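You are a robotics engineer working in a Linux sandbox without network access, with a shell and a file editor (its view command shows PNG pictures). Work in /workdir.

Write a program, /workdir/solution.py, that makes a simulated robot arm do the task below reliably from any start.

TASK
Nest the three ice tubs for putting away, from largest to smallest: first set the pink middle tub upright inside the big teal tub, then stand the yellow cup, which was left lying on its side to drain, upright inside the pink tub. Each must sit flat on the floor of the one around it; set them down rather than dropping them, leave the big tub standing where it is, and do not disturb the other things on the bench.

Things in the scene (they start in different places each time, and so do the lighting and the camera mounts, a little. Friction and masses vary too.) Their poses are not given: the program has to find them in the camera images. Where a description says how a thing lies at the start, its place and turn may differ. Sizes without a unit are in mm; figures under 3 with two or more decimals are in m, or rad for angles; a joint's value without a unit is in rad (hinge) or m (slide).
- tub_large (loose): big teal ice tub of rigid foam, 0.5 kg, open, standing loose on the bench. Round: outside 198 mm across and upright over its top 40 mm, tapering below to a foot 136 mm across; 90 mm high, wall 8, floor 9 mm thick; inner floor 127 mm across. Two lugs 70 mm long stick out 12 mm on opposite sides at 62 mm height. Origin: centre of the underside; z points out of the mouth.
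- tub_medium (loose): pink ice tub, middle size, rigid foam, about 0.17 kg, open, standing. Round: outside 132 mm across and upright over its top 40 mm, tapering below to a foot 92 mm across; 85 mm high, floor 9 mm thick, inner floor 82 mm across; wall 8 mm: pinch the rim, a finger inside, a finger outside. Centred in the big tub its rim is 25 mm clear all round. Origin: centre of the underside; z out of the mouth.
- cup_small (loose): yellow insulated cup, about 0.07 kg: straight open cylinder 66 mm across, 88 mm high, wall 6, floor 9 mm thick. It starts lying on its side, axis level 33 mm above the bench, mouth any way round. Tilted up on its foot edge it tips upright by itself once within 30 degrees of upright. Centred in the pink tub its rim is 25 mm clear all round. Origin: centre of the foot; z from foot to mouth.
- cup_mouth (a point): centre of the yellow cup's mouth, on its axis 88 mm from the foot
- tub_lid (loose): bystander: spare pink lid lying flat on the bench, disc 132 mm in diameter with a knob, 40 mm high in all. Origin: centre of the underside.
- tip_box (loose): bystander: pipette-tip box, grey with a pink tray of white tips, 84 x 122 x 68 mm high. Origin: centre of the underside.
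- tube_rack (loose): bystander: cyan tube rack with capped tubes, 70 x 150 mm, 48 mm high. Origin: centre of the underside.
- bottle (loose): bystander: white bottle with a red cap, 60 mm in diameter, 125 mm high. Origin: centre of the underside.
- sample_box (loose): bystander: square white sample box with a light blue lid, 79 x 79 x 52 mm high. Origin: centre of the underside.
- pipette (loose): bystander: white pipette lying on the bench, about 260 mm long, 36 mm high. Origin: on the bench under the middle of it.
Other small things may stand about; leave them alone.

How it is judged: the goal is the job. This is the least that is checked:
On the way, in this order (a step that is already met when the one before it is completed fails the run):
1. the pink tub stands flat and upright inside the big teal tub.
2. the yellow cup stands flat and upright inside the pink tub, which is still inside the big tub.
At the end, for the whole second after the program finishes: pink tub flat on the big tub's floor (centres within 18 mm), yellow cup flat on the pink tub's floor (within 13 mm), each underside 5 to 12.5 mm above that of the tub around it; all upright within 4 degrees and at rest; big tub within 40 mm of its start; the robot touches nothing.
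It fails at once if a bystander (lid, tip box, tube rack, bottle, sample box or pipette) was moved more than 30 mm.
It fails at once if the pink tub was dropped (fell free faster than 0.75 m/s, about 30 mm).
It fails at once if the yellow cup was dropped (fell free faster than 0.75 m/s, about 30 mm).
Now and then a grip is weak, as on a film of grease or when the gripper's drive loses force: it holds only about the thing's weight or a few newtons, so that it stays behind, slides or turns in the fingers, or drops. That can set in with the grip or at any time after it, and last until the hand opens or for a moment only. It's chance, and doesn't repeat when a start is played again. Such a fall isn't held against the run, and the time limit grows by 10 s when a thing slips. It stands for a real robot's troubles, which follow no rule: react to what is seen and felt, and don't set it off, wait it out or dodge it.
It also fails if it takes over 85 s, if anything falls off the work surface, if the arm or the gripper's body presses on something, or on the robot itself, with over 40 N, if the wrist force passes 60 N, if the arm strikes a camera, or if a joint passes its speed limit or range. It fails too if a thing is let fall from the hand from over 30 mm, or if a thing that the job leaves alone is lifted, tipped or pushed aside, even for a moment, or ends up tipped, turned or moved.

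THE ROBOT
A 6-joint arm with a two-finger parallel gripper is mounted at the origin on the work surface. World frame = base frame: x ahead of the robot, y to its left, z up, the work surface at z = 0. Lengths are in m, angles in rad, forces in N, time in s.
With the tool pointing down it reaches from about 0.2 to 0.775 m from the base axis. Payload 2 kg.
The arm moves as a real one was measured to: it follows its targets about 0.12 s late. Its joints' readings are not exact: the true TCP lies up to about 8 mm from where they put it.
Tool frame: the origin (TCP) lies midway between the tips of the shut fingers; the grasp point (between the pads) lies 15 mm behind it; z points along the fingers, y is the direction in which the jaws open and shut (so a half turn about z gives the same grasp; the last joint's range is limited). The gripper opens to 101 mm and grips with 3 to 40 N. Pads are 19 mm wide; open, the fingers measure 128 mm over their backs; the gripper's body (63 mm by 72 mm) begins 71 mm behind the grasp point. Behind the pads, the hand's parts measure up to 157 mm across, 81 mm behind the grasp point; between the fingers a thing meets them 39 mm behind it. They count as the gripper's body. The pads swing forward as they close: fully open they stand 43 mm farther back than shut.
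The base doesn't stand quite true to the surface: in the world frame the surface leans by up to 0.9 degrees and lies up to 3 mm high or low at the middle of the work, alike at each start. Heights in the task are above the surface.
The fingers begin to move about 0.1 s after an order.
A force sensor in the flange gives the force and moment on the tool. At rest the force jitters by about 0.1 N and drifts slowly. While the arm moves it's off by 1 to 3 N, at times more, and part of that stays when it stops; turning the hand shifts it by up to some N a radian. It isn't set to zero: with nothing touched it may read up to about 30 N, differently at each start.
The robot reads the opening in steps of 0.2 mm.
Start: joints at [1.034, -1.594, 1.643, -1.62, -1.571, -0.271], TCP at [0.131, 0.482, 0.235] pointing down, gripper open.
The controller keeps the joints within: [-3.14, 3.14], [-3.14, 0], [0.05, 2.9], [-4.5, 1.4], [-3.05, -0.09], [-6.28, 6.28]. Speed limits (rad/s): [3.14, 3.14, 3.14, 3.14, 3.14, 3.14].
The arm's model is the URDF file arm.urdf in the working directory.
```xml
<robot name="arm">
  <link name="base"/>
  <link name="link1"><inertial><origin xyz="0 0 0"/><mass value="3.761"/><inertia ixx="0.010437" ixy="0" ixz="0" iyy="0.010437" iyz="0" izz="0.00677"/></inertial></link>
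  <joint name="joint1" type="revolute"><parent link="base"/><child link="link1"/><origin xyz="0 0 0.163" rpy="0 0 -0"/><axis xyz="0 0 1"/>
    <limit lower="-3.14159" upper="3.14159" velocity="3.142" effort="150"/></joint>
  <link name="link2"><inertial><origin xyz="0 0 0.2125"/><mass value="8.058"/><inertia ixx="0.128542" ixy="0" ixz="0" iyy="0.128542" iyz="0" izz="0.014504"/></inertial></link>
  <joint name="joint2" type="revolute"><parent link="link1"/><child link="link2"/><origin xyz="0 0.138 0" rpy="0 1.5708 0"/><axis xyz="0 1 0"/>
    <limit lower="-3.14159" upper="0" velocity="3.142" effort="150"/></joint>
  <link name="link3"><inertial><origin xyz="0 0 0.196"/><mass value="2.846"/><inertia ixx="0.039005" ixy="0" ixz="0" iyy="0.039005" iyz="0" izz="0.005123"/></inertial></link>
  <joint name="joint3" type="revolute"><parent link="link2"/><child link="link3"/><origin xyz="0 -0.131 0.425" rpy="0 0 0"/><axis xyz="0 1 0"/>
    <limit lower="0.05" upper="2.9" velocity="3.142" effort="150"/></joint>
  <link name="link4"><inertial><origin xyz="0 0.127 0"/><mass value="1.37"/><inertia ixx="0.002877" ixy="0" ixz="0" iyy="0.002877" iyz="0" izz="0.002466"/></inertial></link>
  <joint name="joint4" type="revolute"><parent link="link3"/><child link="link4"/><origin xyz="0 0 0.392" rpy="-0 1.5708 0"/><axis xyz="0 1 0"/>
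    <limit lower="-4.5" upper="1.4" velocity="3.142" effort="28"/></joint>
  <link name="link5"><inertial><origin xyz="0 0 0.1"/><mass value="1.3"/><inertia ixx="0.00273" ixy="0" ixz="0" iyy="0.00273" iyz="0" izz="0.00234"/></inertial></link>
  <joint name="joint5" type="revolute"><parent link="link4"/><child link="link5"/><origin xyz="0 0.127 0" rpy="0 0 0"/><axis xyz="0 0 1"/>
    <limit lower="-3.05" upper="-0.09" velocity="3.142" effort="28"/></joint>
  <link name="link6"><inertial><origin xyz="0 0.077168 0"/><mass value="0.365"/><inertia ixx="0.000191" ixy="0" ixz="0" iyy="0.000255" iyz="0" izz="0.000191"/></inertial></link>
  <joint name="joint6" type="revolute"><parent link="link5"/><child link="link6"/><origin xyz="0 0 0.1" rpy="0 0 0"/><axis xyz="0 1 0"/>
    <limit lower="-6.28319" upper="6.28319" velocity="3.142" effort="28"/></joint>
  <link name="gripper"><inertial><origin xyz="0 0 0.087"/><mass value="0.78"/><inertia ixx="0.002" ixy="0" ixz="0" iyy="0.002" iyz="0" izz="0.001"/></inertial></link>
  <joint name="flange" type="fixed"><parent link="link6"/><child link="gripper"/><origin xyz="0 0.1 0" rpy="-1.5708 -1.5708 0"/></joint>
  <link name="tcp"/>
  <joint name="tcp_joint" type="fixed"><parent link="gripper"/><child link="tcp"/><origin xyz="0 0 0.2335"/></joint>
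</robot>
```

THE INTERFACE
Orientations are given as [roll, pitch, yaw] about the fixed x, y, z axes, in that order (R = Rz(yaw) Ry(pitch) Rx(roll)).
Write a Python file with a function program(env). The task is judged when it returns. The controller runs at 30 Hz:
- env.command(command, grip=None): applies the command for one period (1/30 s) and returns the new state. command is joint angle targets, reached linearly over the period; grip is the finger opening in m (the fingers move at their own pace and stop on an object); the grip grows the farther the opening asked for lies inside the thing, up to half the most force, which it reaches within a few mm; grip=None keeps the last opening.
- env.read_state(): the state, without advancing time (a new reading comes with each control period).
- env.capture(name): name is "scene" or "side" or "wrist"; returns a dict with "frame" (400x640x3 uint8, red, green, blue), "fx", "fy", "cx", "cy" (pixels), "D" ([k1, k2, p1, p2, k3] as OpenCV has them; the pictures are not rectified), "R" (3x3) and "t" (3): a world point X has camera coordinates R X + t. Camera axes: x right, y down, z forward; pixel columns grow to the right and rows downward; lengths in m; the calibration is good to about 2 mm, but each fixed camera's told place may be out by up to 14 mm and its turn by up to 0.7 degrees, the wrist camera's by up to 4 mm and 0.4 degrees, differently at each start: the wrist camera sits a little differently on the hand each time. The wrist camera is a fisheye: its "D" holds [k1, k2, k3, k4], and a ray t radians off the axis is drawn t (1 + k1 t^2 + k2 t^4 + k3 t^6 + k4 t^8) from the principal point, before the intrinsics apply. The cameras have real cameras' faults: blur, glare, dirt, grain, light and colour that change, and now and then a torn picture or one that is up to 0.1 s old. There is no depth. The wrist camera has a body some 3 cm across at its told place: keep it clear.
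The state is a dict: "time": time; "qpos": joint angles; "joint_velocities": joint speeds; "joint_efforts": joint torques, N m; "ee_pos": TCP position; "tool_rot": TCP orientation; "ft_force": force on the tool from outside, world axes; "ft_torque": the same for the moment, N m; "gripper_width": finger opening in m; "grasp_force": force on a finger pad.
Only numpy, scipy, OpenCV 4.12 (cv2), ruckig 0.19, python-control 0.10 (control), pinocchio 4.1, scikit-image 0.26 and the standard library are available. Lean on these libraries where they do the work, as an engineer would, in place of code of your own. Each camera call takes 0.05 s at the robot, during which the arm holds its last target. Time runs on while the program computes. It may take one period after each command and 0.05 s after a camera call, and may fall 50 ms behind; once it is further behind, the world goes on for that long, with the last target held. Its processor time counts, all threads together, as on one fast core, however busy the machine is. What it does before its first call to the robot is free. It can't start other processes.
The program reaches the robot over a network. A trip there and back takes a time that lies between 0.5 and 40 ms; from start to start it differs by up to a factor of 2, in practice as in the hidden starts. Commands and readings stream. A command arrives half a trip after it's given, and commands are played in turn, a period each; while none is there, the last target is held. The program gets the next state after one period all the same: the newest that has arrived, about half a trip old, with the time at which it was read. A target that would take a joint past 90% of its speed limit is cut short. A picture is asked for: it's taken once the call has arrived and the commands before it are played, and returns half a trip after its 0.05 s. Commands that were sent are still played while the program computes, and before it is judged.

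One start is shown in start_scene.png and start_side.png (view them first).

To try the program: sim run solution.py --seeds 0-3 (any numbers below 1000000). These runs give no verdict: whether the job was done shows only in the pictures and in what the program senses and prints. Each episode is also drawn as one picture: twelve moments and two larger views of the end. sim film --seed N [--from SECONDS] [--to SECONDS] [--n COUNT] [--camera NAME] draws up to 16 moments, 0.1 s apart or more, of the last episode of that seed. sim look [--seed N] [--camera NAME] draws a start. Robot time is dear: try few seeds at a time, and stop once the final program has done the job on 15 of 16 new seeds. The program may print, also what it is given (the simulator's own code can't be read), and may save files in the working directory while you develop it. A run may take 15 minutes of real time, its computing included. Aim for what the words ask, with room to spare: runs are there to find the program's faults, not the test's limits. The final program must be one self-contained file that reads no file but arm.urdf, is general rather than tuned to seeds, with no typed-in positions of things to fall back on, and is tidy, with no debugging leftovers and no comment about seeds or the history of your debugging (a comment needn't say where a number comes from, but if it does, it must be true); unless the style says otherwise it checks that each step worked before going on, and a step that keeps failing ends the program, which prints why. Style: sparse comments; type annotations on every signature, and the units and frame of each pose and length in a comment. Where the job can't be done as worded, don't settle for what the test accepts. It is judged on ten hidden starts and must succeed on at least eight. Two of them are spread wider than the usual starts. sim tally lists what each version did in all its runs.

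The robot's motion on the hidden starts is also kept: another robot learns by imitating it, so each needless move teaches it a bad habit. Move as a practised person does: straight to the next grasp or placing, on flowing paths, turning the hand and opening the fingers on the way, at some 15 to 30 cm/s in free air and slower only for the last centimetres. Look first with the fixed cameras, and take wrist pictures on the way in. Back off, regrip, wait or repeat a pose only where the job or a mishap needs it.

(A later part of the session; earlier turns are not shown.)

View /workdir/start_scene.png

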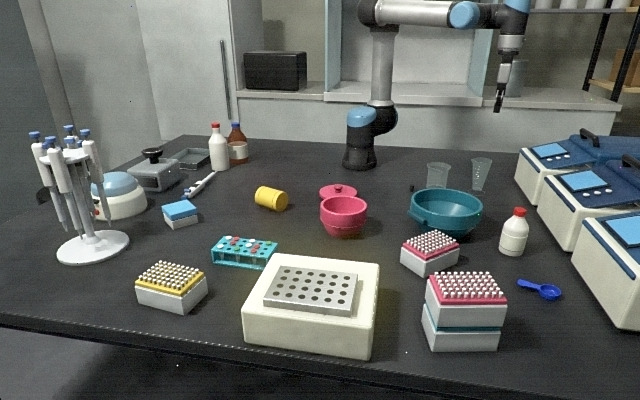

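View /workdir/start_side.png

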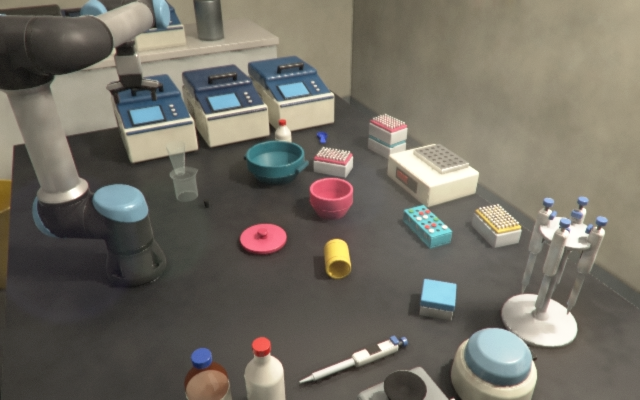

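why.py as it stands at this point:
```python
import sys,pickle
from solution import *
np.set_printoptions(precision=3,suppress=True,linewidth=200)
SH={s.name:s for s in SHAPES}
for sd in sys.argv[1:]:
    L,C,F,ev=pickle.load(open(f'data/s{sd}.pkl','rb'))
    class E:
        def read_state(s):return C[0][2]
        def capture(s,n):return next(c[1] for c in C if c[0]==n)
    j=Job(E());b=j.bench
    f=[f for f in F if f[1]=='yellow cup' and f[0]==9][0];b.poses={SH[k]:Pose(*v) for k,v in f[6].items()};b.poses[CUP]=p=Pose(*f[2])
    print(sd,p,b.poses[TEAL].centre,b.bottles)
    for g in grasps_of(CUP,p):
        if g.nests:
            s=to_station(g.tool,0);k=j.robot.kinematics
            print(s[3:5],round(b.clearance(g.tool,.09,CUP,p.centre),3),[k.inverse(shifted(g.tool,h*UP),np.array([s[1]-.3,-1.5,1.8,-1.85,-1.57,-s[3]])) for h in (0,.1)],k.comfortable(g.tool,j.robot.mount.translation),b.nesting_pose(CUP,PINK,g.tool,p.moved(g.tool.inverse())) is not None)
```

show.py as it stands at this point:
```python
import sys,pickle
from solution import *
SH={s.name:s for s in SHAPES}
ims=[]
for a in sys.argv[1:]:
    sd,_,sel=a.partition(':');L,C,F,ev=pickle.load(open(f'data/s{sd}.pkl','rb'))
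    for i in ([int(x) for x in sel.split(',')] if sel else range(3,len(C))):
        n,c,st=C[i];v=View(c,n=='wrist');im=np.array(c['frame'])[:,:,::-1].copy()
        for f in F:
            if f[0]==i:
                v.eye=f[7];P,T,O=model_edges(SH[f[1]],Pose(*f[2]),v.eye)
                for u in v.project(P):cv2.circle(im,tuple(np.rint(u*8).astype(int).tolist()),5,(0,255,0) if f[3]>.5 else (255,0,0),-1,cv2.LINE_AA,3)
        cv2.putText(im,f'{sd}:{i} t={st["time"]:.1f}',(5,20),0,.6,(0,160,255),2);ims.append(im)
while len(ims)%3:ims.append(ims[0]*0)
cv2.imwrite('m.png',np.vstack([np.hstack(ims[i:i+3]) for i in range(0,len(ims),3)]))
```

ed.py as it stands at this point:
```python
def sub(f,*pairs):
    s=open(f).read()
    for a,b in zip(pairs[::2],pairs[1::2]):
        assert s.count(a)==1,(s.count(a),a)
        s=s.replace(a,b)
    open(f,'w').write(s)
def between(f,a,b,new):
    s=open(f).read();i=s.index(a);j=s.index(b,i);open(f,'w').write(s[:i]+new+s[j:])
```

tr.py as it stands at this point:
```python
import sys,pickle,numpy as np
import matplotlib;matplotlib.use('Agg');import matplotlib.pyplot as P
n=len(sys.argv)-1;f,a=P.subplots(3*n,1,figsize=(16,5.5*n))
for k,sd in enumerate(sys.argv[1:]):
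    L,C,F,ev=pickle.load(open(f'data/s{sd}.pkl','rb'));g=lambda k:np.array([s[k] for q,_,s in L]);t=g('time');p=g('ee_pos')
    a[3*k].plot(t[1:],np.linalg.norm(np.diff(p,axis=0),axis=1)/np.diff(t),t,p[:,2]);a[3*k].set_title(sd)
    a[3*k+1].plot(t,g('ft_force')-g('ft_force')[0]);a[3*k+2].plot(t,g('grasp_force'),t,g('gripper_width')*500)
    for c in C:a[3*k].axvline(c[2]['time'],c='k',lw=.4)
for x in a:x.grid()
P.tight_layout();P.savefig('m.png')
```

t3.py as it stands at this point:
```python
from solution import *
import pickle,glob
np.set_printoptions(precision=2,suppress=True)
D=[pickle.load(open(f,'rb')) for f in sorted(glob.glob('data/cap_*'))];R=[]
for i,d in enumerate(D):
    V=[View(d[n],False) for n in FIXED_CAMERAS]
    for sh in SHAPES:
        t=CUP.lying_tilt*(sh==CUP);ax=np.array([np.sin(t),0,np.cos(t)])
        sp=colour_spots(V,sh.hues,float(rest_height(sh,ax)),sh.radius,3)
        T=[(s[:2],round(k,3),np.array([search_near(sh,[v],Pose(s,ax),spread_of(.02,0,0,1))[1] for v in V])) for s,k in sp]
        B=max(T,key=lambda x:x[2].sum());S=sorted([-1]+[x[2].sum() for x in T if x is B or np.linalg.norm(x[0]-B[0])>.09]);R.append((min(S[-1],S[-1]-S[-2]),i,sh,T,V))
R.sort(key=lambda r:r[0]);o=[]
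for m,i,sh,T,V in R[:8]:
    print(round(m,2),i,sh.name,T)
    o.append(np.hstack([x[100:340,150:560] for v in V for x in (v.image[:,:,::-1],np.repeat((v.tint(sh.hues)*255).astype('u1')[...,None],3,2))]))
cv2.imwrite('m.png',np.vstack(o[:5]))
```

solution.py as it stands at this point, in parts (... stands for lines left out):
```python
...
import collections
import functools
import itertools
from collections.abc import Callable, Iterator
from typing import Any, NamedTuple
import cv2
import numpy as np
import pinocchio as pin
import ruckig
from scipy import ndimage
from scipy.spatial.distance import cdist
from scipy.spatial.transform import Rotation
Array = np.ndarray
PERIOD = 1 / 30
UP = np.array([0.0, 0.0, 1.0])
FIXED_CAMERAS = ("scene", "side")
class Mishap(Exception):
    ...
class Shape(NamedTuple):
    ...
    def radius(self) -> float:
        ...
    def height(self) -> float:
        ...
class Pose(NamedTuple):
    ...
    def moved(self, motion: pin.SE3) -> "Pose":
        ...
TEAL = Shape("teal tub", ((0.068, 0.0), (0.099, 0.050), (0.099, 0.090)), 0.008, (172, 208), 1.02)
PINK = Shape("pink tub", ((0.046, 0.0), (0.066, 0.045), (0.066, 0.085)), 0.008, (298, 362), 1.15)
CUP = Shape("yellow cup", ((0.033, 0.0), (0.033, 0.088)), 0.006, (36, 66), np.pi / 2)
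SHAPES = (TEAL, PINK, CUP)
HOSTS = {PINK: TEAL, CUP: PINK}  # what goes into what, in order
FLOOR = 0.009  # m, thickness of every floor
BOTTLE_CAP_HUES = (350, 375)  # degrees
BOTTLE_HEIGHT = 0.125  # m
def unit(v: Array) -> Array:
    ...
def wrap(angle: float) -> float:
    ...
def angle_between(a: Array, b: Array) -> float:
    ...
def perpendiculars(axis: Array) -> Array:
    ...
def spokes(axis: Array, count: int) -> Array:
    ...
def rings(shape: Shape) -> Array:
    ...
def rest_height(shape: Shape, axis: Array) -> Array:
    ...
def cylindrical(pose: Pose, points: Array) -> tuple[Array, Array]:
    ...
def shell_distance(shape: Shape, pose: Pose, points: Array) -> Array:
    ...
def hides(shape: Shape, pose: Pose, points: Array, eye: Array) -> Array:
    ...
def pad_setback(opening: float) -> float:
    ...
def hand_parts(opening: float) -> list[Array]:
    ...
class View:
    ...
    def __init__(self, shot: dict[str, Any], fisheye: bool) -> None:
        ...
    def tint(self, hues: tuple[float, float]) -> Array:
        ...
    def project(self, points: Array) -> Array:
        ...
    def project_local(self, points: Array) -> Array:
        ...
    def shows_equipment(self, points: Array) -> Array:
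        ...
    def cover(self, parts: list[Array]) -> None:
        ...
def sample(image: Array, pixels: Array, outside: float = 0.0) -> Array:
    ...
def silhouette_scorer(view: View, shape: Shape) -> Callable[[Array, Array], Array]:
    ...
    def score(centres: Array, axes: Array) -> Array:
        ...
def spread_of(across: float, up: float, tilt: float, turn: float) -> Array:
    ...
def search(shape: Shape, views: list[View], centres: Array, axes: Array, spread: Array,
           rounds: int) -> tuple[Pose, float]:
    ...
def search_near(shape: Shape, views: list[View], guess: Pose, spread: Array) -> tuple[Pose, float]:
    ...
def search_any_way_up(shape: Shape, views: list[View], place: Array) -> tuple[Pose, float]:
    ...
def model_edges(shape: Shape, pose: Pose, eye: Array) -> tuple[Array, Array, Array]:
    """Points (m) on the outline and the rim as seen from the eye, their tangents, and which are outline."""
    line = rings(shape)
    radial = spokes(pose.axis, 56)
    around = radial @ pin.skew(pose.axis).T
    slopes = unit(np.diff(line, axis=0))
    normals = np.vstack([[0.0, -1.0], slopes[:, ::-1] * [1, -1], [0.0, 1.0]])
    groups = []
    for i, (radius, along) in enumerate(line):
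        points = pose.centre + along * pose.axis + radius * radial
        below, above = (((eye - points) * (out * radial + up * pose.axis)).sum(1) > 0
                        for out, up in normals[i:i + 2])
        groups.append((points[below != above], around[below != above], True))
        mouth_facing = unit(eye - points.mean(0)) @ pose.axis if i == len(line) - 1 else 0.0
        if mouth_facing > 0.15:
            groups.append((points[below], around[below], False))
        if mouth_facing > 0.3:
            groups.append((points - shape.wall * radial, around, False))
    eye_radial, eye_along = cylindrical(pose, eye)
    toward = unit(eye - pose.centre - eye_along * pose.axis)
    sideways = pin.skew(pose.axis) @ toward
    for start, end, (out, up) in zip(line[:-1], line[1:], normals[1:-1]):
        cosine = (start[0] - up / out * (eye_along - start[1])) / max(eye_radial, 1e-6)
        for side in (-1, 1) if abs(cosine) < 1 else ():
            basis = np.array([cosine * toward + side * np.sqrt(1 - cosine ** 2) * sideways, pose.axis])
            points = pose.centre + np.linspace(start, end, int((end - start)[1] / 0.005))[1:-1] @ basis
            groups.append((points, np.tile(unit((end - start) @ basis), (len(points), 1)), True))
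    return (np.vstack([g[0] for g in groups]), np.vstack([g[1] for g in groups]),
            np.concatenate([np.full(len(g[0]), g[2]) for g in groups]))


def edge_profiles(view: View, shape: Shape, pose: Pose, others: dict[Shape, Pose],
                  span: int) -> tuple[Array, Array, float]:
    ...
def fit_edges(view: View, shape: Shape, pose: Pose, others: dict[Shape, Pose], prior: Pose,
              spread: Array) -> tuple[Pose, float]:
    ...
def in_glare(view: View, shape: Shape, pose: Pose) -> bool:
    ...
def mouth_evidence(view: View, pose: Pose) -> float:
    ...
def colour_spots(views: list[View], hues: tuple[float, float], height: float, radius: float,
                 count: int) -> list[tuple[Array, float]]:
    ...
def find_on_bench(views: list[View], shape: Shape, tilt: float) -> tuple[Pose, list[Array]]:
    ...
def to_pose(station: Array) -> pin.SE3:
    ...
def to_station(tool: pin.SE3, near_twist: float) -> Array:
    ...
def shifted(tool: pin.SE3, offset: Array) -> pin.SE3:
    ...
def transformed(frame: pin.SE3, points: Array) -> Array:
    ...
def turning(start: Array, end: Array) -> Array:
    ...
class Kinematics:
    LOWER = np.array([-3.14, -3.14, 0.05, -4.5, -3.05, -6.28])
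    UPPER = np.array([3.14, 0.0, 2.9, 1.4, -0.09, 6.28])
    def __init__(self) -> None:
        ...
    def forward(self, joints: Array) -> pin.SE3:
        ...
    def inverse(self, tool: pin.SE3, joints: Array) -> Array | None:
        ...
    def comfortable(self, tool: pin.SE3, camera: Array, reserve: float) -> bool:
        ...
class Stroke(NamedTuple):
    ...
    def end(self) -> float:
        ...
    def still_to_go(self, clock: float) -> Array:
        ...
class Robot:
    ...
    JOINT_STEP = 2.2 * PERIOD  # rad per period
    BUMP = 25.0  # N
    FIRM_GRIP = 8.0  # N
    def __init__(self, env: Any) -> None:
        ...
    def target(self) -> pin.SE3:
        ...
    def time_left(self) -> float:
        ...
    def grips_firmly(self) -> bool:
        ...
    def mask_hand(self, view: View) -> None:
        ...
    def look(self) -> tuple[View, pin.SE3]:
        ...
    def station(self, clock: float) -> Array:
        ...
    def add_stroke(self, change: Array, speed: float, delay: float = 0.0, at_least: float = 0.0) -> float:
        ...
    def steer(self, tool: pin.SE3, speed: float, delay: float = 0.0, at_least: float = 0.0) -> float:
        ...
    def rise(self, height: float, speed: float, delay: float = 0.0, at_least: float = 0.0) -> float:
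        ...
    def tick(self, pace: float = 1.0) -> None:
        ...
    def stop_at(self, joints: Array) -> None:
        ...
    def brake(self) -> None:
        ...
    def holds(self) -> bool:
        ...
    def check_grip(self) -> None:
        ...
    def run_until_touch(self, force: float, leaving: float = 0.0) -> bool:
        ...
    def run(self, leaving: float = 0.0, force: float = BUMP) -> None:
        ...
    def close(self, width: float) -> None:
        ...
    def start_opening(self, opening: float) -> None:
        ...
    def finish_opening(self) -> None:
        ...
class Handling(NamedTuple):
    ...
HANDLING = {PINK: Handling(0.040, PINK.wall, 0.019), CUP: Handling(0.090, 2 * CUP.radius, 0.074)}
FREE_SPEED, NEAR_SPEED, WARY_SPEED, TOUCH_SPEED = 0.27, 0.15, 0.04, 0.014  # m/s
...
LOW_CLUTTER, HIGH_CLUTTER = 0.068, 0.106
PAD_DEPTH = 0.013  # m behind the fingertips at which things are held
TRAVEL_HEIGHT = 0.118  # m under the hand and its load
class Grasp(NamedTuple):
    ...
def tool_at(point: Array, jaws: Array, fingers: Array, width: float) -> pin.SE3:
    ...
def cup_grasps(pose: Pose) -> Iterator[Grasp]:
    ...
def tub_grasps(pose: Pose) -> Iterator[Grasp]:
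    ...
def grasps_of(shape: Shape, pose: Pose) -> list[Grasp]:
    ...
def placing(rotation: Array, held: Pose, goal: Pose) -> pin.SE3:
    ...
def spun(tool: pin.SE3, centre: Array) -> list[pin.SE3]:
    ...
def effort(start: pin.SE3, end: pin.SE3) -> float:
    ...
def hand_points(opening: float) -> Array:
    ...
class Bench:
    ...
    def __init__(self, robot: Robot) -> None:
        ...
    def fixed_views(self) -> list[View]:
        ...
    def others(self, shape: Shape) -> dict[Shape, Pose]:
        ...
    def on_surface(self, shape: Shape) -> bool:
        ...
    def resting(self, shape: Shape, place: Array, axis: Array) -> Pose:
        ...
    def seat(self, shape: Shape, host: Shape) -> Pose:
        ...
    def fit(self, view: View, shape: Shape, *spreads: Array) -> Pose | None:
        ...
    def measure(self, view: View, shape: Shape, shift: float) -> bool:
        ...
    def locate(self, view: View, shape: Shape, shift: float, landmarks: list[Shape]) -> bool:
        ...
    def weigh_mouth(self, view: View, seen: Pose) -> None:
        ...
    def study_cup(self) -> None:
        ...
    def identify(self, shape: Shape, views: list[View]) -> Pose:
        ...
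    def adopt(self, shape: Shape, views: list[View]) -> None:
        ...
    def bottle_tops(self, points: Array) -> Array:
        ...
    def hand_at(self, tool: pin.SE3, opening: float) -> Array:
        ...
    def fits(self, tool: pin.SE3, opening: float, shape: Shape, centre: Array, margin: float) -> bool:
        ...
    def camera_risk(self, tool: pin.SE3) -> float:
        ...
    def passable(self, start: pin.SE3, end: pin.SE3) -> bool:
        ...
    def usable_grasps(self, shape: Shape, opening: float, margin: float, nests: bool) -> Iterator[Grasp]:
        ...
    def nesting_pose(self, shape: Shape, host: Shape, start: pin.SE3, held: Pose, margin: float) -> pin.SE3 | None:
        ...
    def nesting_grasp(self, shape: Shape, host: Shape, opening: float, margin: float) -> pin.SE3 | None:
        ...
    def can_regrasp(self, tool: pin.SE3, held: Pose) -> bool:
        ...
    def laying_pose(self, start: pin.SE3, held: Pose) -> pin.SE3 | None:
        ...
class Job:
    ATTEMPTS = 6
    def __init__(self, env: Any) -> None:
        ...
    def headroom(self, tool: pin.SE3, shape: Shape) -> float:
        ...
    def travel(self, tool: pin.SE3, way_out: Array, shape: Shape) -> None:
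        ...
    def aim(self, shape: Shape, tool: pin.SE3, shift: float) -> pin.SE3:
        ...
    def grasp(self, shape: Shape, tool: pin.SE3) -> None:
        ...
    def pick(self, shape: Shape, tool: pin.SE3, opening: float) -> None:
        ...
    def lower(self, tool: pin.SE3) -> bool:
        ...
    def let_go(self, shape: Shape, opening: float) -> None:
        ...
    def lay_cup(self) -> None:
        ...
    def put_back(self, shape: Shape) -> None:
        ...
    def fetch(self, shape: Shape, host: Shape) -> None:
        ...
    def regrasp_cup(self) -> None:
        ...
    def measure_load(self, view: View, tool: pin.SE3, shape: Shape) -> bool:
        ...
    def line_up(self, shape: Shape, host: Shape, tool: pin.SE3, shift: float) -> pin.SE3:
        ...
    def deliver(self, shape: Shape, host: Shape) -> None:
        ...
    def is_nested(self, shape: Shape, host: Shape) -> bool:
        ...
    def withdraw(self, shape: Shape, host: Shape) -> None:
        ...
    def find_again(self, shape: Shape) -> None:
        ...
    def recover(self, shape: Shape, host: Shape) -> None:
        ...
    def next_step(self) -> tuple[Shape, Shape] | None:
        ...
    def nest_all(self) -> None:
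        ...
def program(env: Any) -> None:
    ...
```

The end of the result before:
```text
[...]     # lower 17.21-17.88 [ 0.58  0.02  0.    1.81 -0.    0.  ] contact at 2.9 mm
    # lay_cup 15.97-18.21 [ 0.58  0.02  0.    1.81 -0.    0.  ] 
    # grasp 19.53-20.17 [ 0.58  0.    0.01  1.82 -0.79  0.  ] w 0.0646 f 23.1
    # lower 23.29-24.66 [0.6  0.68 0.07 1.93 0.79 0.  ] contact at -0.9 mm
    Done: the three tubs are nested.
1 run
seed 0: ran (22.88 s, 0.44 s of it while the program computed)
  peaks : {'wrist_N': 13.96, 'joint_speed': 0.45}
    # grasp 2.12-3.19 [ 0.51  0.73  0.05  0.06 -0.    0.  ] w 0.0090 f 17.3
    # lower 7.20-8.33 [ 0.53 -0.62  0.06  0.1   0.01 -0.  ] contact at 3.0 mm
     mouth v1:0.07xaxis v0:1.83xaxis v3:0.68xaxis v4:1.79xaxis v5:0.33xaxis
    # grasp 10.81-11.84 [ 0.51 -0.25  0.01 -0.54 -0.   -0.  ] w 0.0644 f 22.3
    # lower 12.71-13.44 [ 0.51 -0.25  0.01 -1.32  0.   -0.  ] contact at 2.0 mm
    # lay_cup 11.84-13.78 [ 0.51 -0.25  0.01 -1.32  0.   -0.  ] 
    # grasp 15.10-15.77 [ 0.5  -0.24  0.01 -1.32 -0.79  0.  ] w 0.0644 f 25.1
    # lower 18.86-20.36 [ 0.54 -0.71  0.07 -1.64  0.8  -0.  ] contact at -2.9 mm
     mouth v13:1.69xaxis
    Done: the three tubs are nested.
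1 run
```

```bash
cd /workdir; sed -i "s/round(b.clearance.*,k.comfortable.*/b.fits(g.tool,.09,CUP,p.centre,.007),[k.comfortable(shifted(g.tool,h*UP),j.robot.mount.translation,.45) for h in (0,.12)],b.passable(j.robot.target,g.tool),b.nesting_pose(CUP,PINK,g.tool,p.moved(g.tool.inverse()),.002) is not None)/" why.py; python why.py 0 28 2>&1; python show.py 22:8,9,10,11,12 21:8,9,24,25 28:8,12,13
```

View /workdir/m.png

```text
0 Pose(centre=array([ 0.49 , -0.126,  0.032]), axis=array([-0.703,  0.711, -0.   ])) [ 0.403 -0.365  0.042] [array([0.63 , 0.52 , 0.118]), array([ 0.06 , -0.52 ,  0.118])]
[-0.548 -0.786] False [False, False] True True
[-0.546 -0.873] False [False, False] True True
[-0.55  -0.698] False [False, False] True True
[-0.552 -0.611] False [False, np.True_] True True
[2.594 0.786] False [False, False] True True
[2.595 0.873] False [False, False] True True
[2.592 0.698] False [False, False] True True
[2.59  0.611] False [False, np.True_] True True
28 Pose(centre=array([0.578, 0.009, 0.028]), axis=array([ 1.   , -0.005, -0.   ])) [0.453 0.389 0.037] [array([ 0.04 , -0.51 ,  0.118]), array([0.61 , 0.46 , 0.118]), array([0.65 , 0.08 , 0.118])]
[ 3.12  -0.786] False [np.True_, np.True_] True True
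[ 3.12  -0.873] False [np.True_, False] True True
[ 3.12  -0.698] False [np.True_, np.True_] True True
[ 3.121 -0.611] False [np.True_, np.True_] True True
[-0.021  0.786] False [np.True_, np.True_] True True
[-0.021  0.873] False [np.True_, False] True True
[-0.021  0.698] False [np.True_, np.True_] True True
[-0.021  0.611] False [np.True_, np.True_] True True
```

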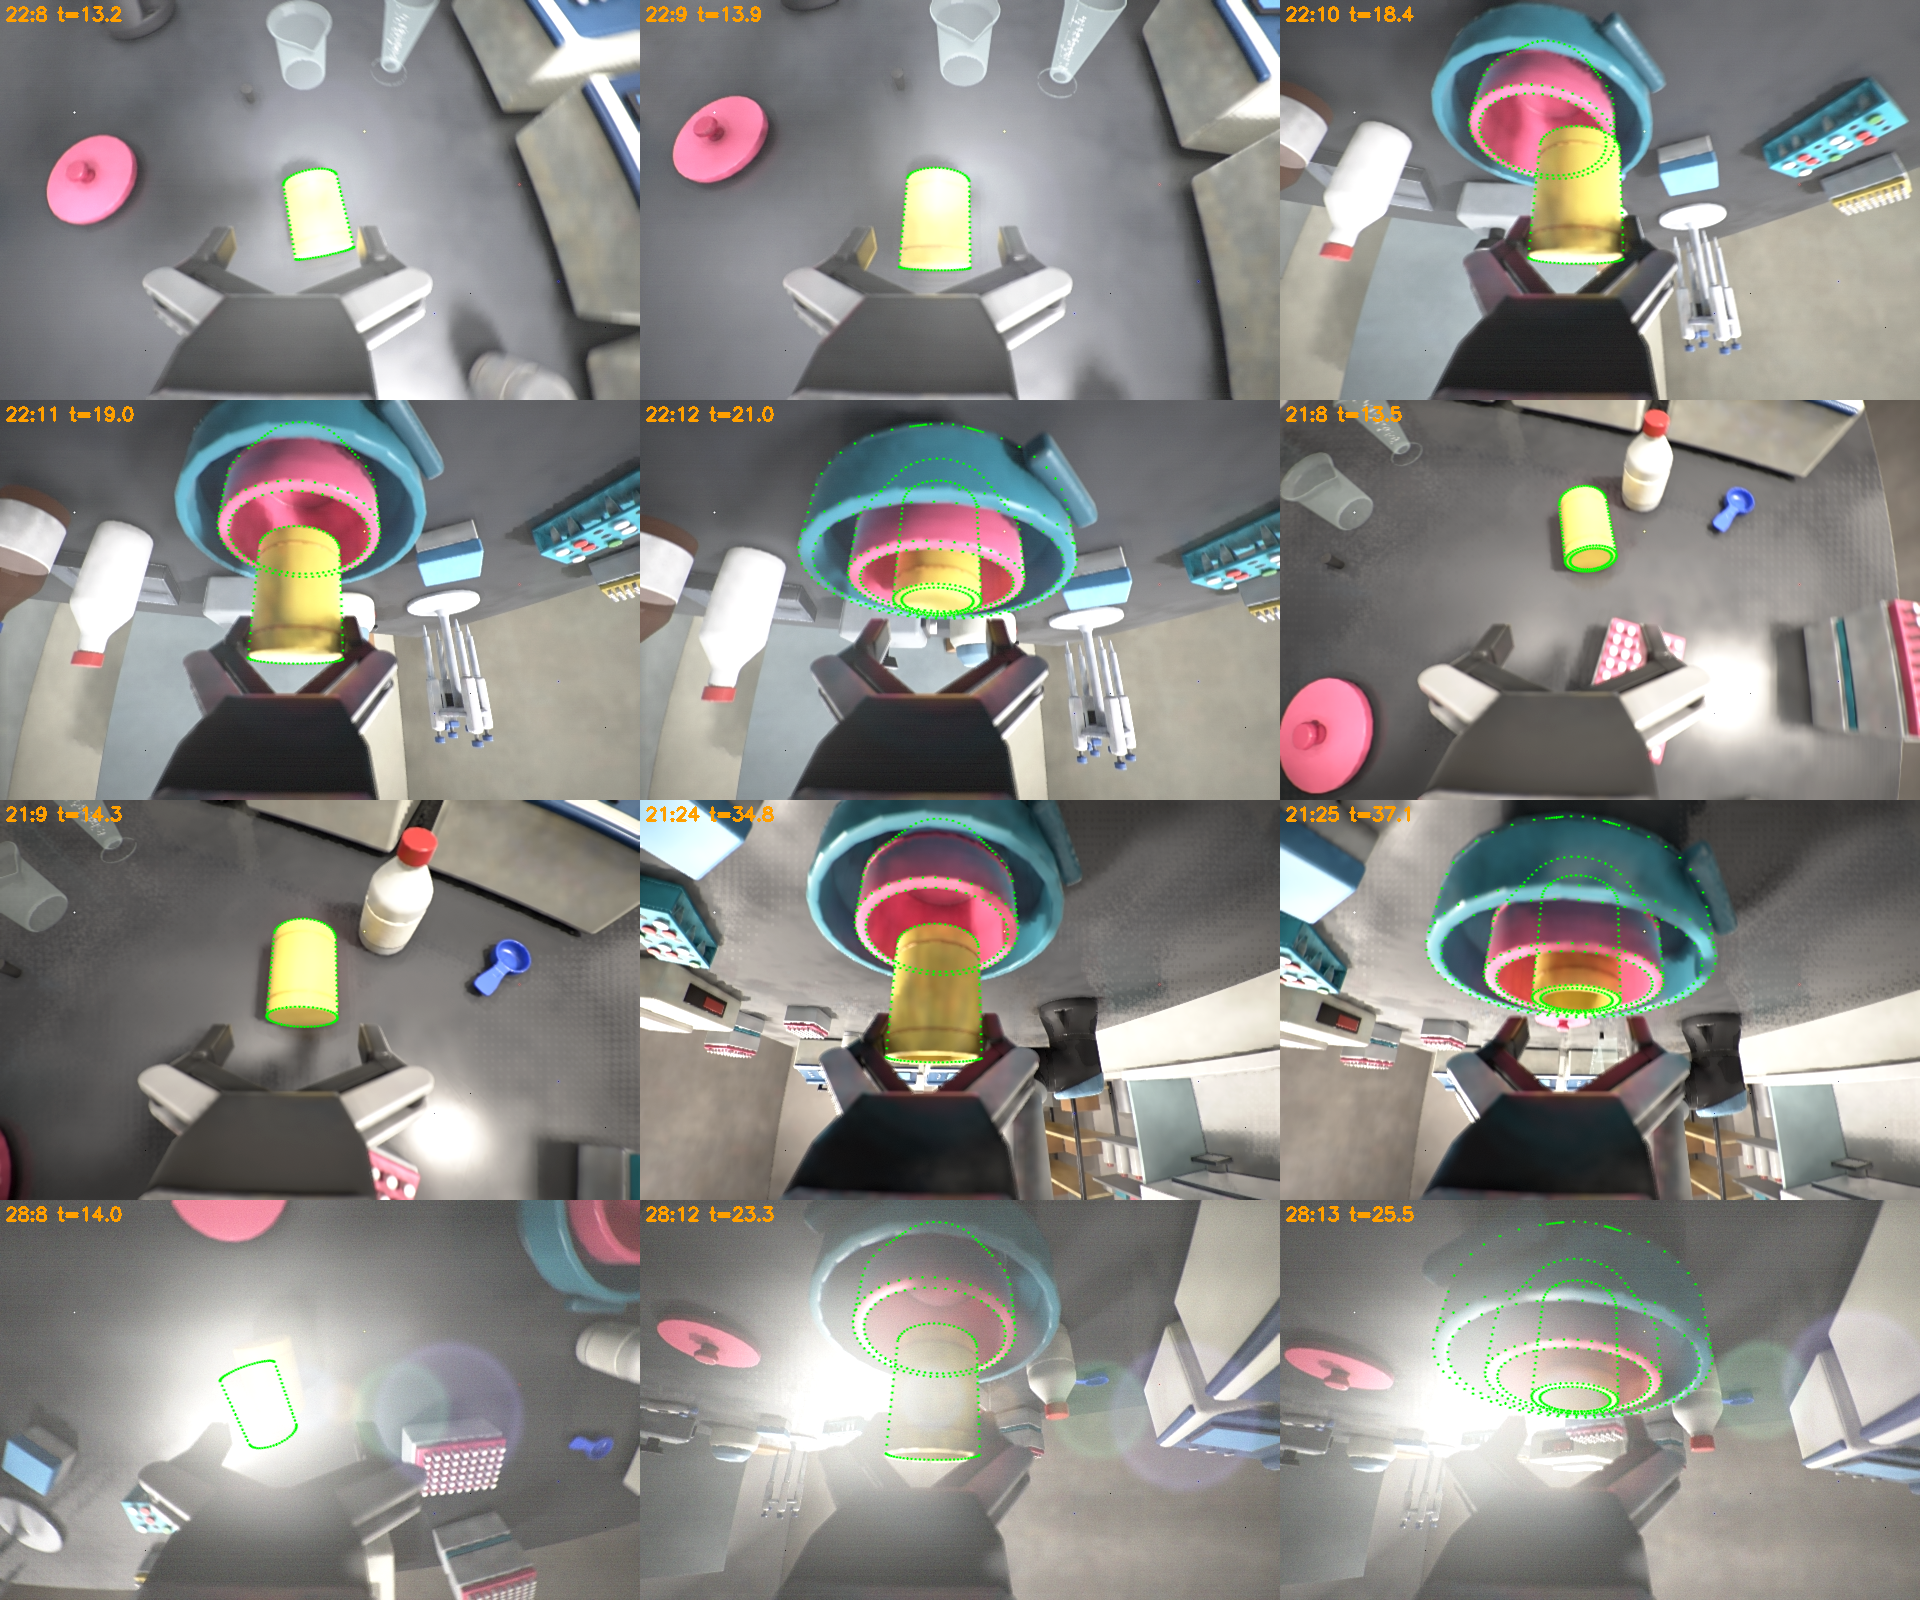

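```bash
cd /workdir; grep 'v[89] yellow' data/s28.log | cut -c1-170; python - <<'E' 2>&1
from ed import *
sub('src/p1.py','''        mouth_facing = unit(eye - points.mean(0)) @ pose.axis if i == len(line) - 1 else 0.0
        if mouth_facing > 0.15:
            groups.append((points[below], around[below], False))
        if mouth_facing > 0.3:
''','''        end_facing = np.sign(along) * unit(eye - points.mean(0)) @ pose.axis if i in (0, len(line) - 1) else 0.0
        if end_facing > 0.15:
            groups.append((points[below & above], around[below & above], False))
        if end_facing > 0.3 and along > 0:
''')
E
cat src/p1.py src/p2.py > solution.py; cat > t4.py <<'E'
from solution import *
import pickle,glob
np.set_printoptions(precision=2,suppress=True,linewidth=200)
SH={s.name:s for s in SHAPES};R={1:[],-1:[]}
for sd in [0,2,12,14,19,20,21,22,23,28,5,6,9,10,16,17,15,1]:
    L,C,F,ev=pickle.load(open(f'data/s{sd}.pkl','rb'))
    tg=min([e[0] for e in ev if e[1]=='grasp' and e[2]=='yellow cup']+[99])
    FF=[f for f in F if f[1]=='yellow cup' and f[3]>.57];ref=[f for f in FF if C[f[0]][2]['time']<=tg+.01 and f[0]>7][-1][2][1]*(-1 if sd==22 else 1)
    for i,n,p,q,pr,a,oth,eye in FF:
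        late=C[i][2]['time']>tg+.01
        if late!=(abs(p[1][2])>.9):continue
        v=View(C[i][1],C[i][0]=='wrist');v.eye=eye;p=Pose(*p);end=np.sign((v.eye-p.centre)@p.axis)
        if v.fisheye:
            v0=View(C[0][1],True);s0=C[0][2];m=pin.SE3(pin.rpy.rpyToMatrix(np.array(s0['tool_rot'])),np.array(s0['ee_pos'])).actInv(pin.SE3(v0.rotation.T,v0.eye))
            v.cover([transformed(m.inverse(),x) for x in hand_parts(min(C[i][2]['gripper_width'],.101))])
        lab=int((-1 if sd==22 else 1) if late else np.sign(end*p.axis@ref))
        O={SH[k]:Pose(*x) for k,x in oth.items()};sp=spread_of(.004,.004,.02,.02)
        f=Pose(p.centre,-end*p.axis);f2,sf=fit_edges(v,CUP,f,O,f,sp);mm=Pose(f2.centre,-f2.axis);_,sm=fit_edges(v,CUP,mm,O,mm,sp*.2)
        e0,e1=end*mouth_evidence(v,p),-mouth_evidence(v,f2)
        if e0 or e1:R[lab].append((e0,e1,sm-sf,sd,i))
for k in R:
    A=np.array(R[k]);print(k,len(A),A[:,:2].mean(0),(A[:,:2]*k<0).sum(0));print(A[np.argsort((A[:,:2]*k).min(1))[:8]])
D=[pickle.load(open(f,'rb')) for f in sorted(glob.glob('data/cap_*'))];T=[];Fa=[]
for d in D:
    V=[View(d[n],False) for n in FIXED_CAMERAS];pk=find_on_bench(V,PINK,0)[0].centre
    for s,k in colour_spots(V,BOTTLE_CAP_HUES,.118,.015,4):
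        if k>.05 and np.linalg.norm(s-pk)>.12 and s[0]>.25:
            pts=np.vstack([s-h*UP+.02*spokes(UP,8) for h in(.03,.045,.06)]);x=[v.shows_equipment(pts).mean() for v in V]
            (T if np.linalg.norm(s[:2]-[.645,.465])<.085 else Fa).append((k,*x,sum(x)))
T=np.array(T);Fa=np.array(Fa);print(len(T),T[np.argsort(T[:,3])[:6]],T[:,0].min());print(len(Fa),Fa[np.argsort(-Fa[:,3])[:14]])
k=Kinematics();p=Pose(np.array([.49,-.126,.032]),np.array([-.703,.711,0]))
for g in list(cup_grasps(p)):
    if g.nests and g.awkwardness<.7:
        k.comfortable(g.tool,m.translation,.45);fr=k.data.oMi;ua=transformed(fr[2],np.linspace(0*UP,.425*UP,12))
        print(g.awkwardness,np.hypot(*fr[4].translation[:2]),fr[4].translation[2],[np.linalg.norm(ua-fr[i].translation,axis=1).min().round(3) for i in(5,6)],k.inverse(g.tool,np.array([-.5,-1.5,1.8,-1.85,-1.57,0])))
E
OMP_NUM_THREADS=1 python t4.py 2>&1
```

```text
    #  14.02 v8 yellow cup [ 0.6054 -0.0117  0.0341] d[ 19.9 -38.9   1.1] tilt 90.0 da 5.0 sup [0.62, 1.27]
    #  14.88 v9 yellow cup [0.5783 0.0095 0.0281] d[-27.2  21.2  -6. ] tilt 90.0 da 4.2 sup [0.56, 0.91]
1 66 [1.13 1.1 ] [7 7]
[[-0.72 -0.67  0.    2.    9.  ]
 [-0.16 -0.21 -0.02  1.    1.  ]
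 [-0.2  -0.17 -0.01 17.    1.  ]
 [-0.15 -0.15 -0.11 17.   51.  ]
 [-0.11 -0.11 -0.   17.   52.  ]
 [-0.05 -0.1  -0.09 15.    0.  ]
 [-0.07 -0.09 -0.    6.   20.  ]
 [ 0.08  0.07 -0.05  1.    0.  ]]
-1 52 [-0.42 -0.46] [7 6]
[[ 2.    2.   -0.35 22.   12.  ]
 [ 0.41  0.36 -0.   21.   12.  ]
 [ 0.33  0.33 -0.27  9.   16.  ]
 [ 0.31  0.24 -0.29 21.    3.  ]
 [ 0.22  0.21 -0.02 16.    4.  ]
 [ 0.15  0.13 -0.02 21.   11.  ]
 [ 0.03 -0.13 -0.32 21.    4.  ]
 [-0.04 -0.07 -0.03 21.   18.  ]]
55 [[0.29 0.54 0.21 0.75]
 [0.35 0.58 0.25 0.83]
 [0.4  0.21 0.67 0.88]
 [0.2  0.46 0.46 0.92]
 [0.38 0.71 0.21 0.92]
 [0.31 0.46 0.5  0.96]] 0.16016320659234123
35 [[0.09 0.42 0.62 1.04]
 [0.17 1.   0.   1.  ]
 [0.11 0.   1.   1.  ]
 [0.05 0.71 0.   0.71]
 [0.12 0.   0.58 0.58]
 [0.1  0.   0.54 0.54]
 [0.05 0.   0.54 0.54]
 [0.05 0.5  0.   0.5 ]
 [0.12 0.   0.42 0.42]
 [0.09 0.   0.33 0.33]
 [0.06 0.   0.29 0.29]
 [0.1  0.25 0.   0.25]
 [0.06 0.   0.21 0.21]
 [0.07 0.   0.21 0.21]]
0.0 0.21680733298908483 0.18337342174964022 [np.float64(0.2), np.float64(0.251)] [-0.28 -1.25  2.61 -3.64 -1.92  0.38]
0.1 0.21080579245511402 0.15793762558704505 [np.float64(0.193), np.float64(0.227)] [-0.25 -1.14  2.63 -3.86 -1.98  0.37]
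0.3 0.22510344771064922 0.2074852475605949 [np.float64(0.21), np.float64(0.275)] [-0.31 -1.35  2.58 -3.44 -1.87  0.38]
0.6 0.23564384263393023 0.2301520247466325 [np.float64(0.223), np.float64(0.298)] [-0.34 -1.42  2.54 -3.25 -1.82  0.38]
```

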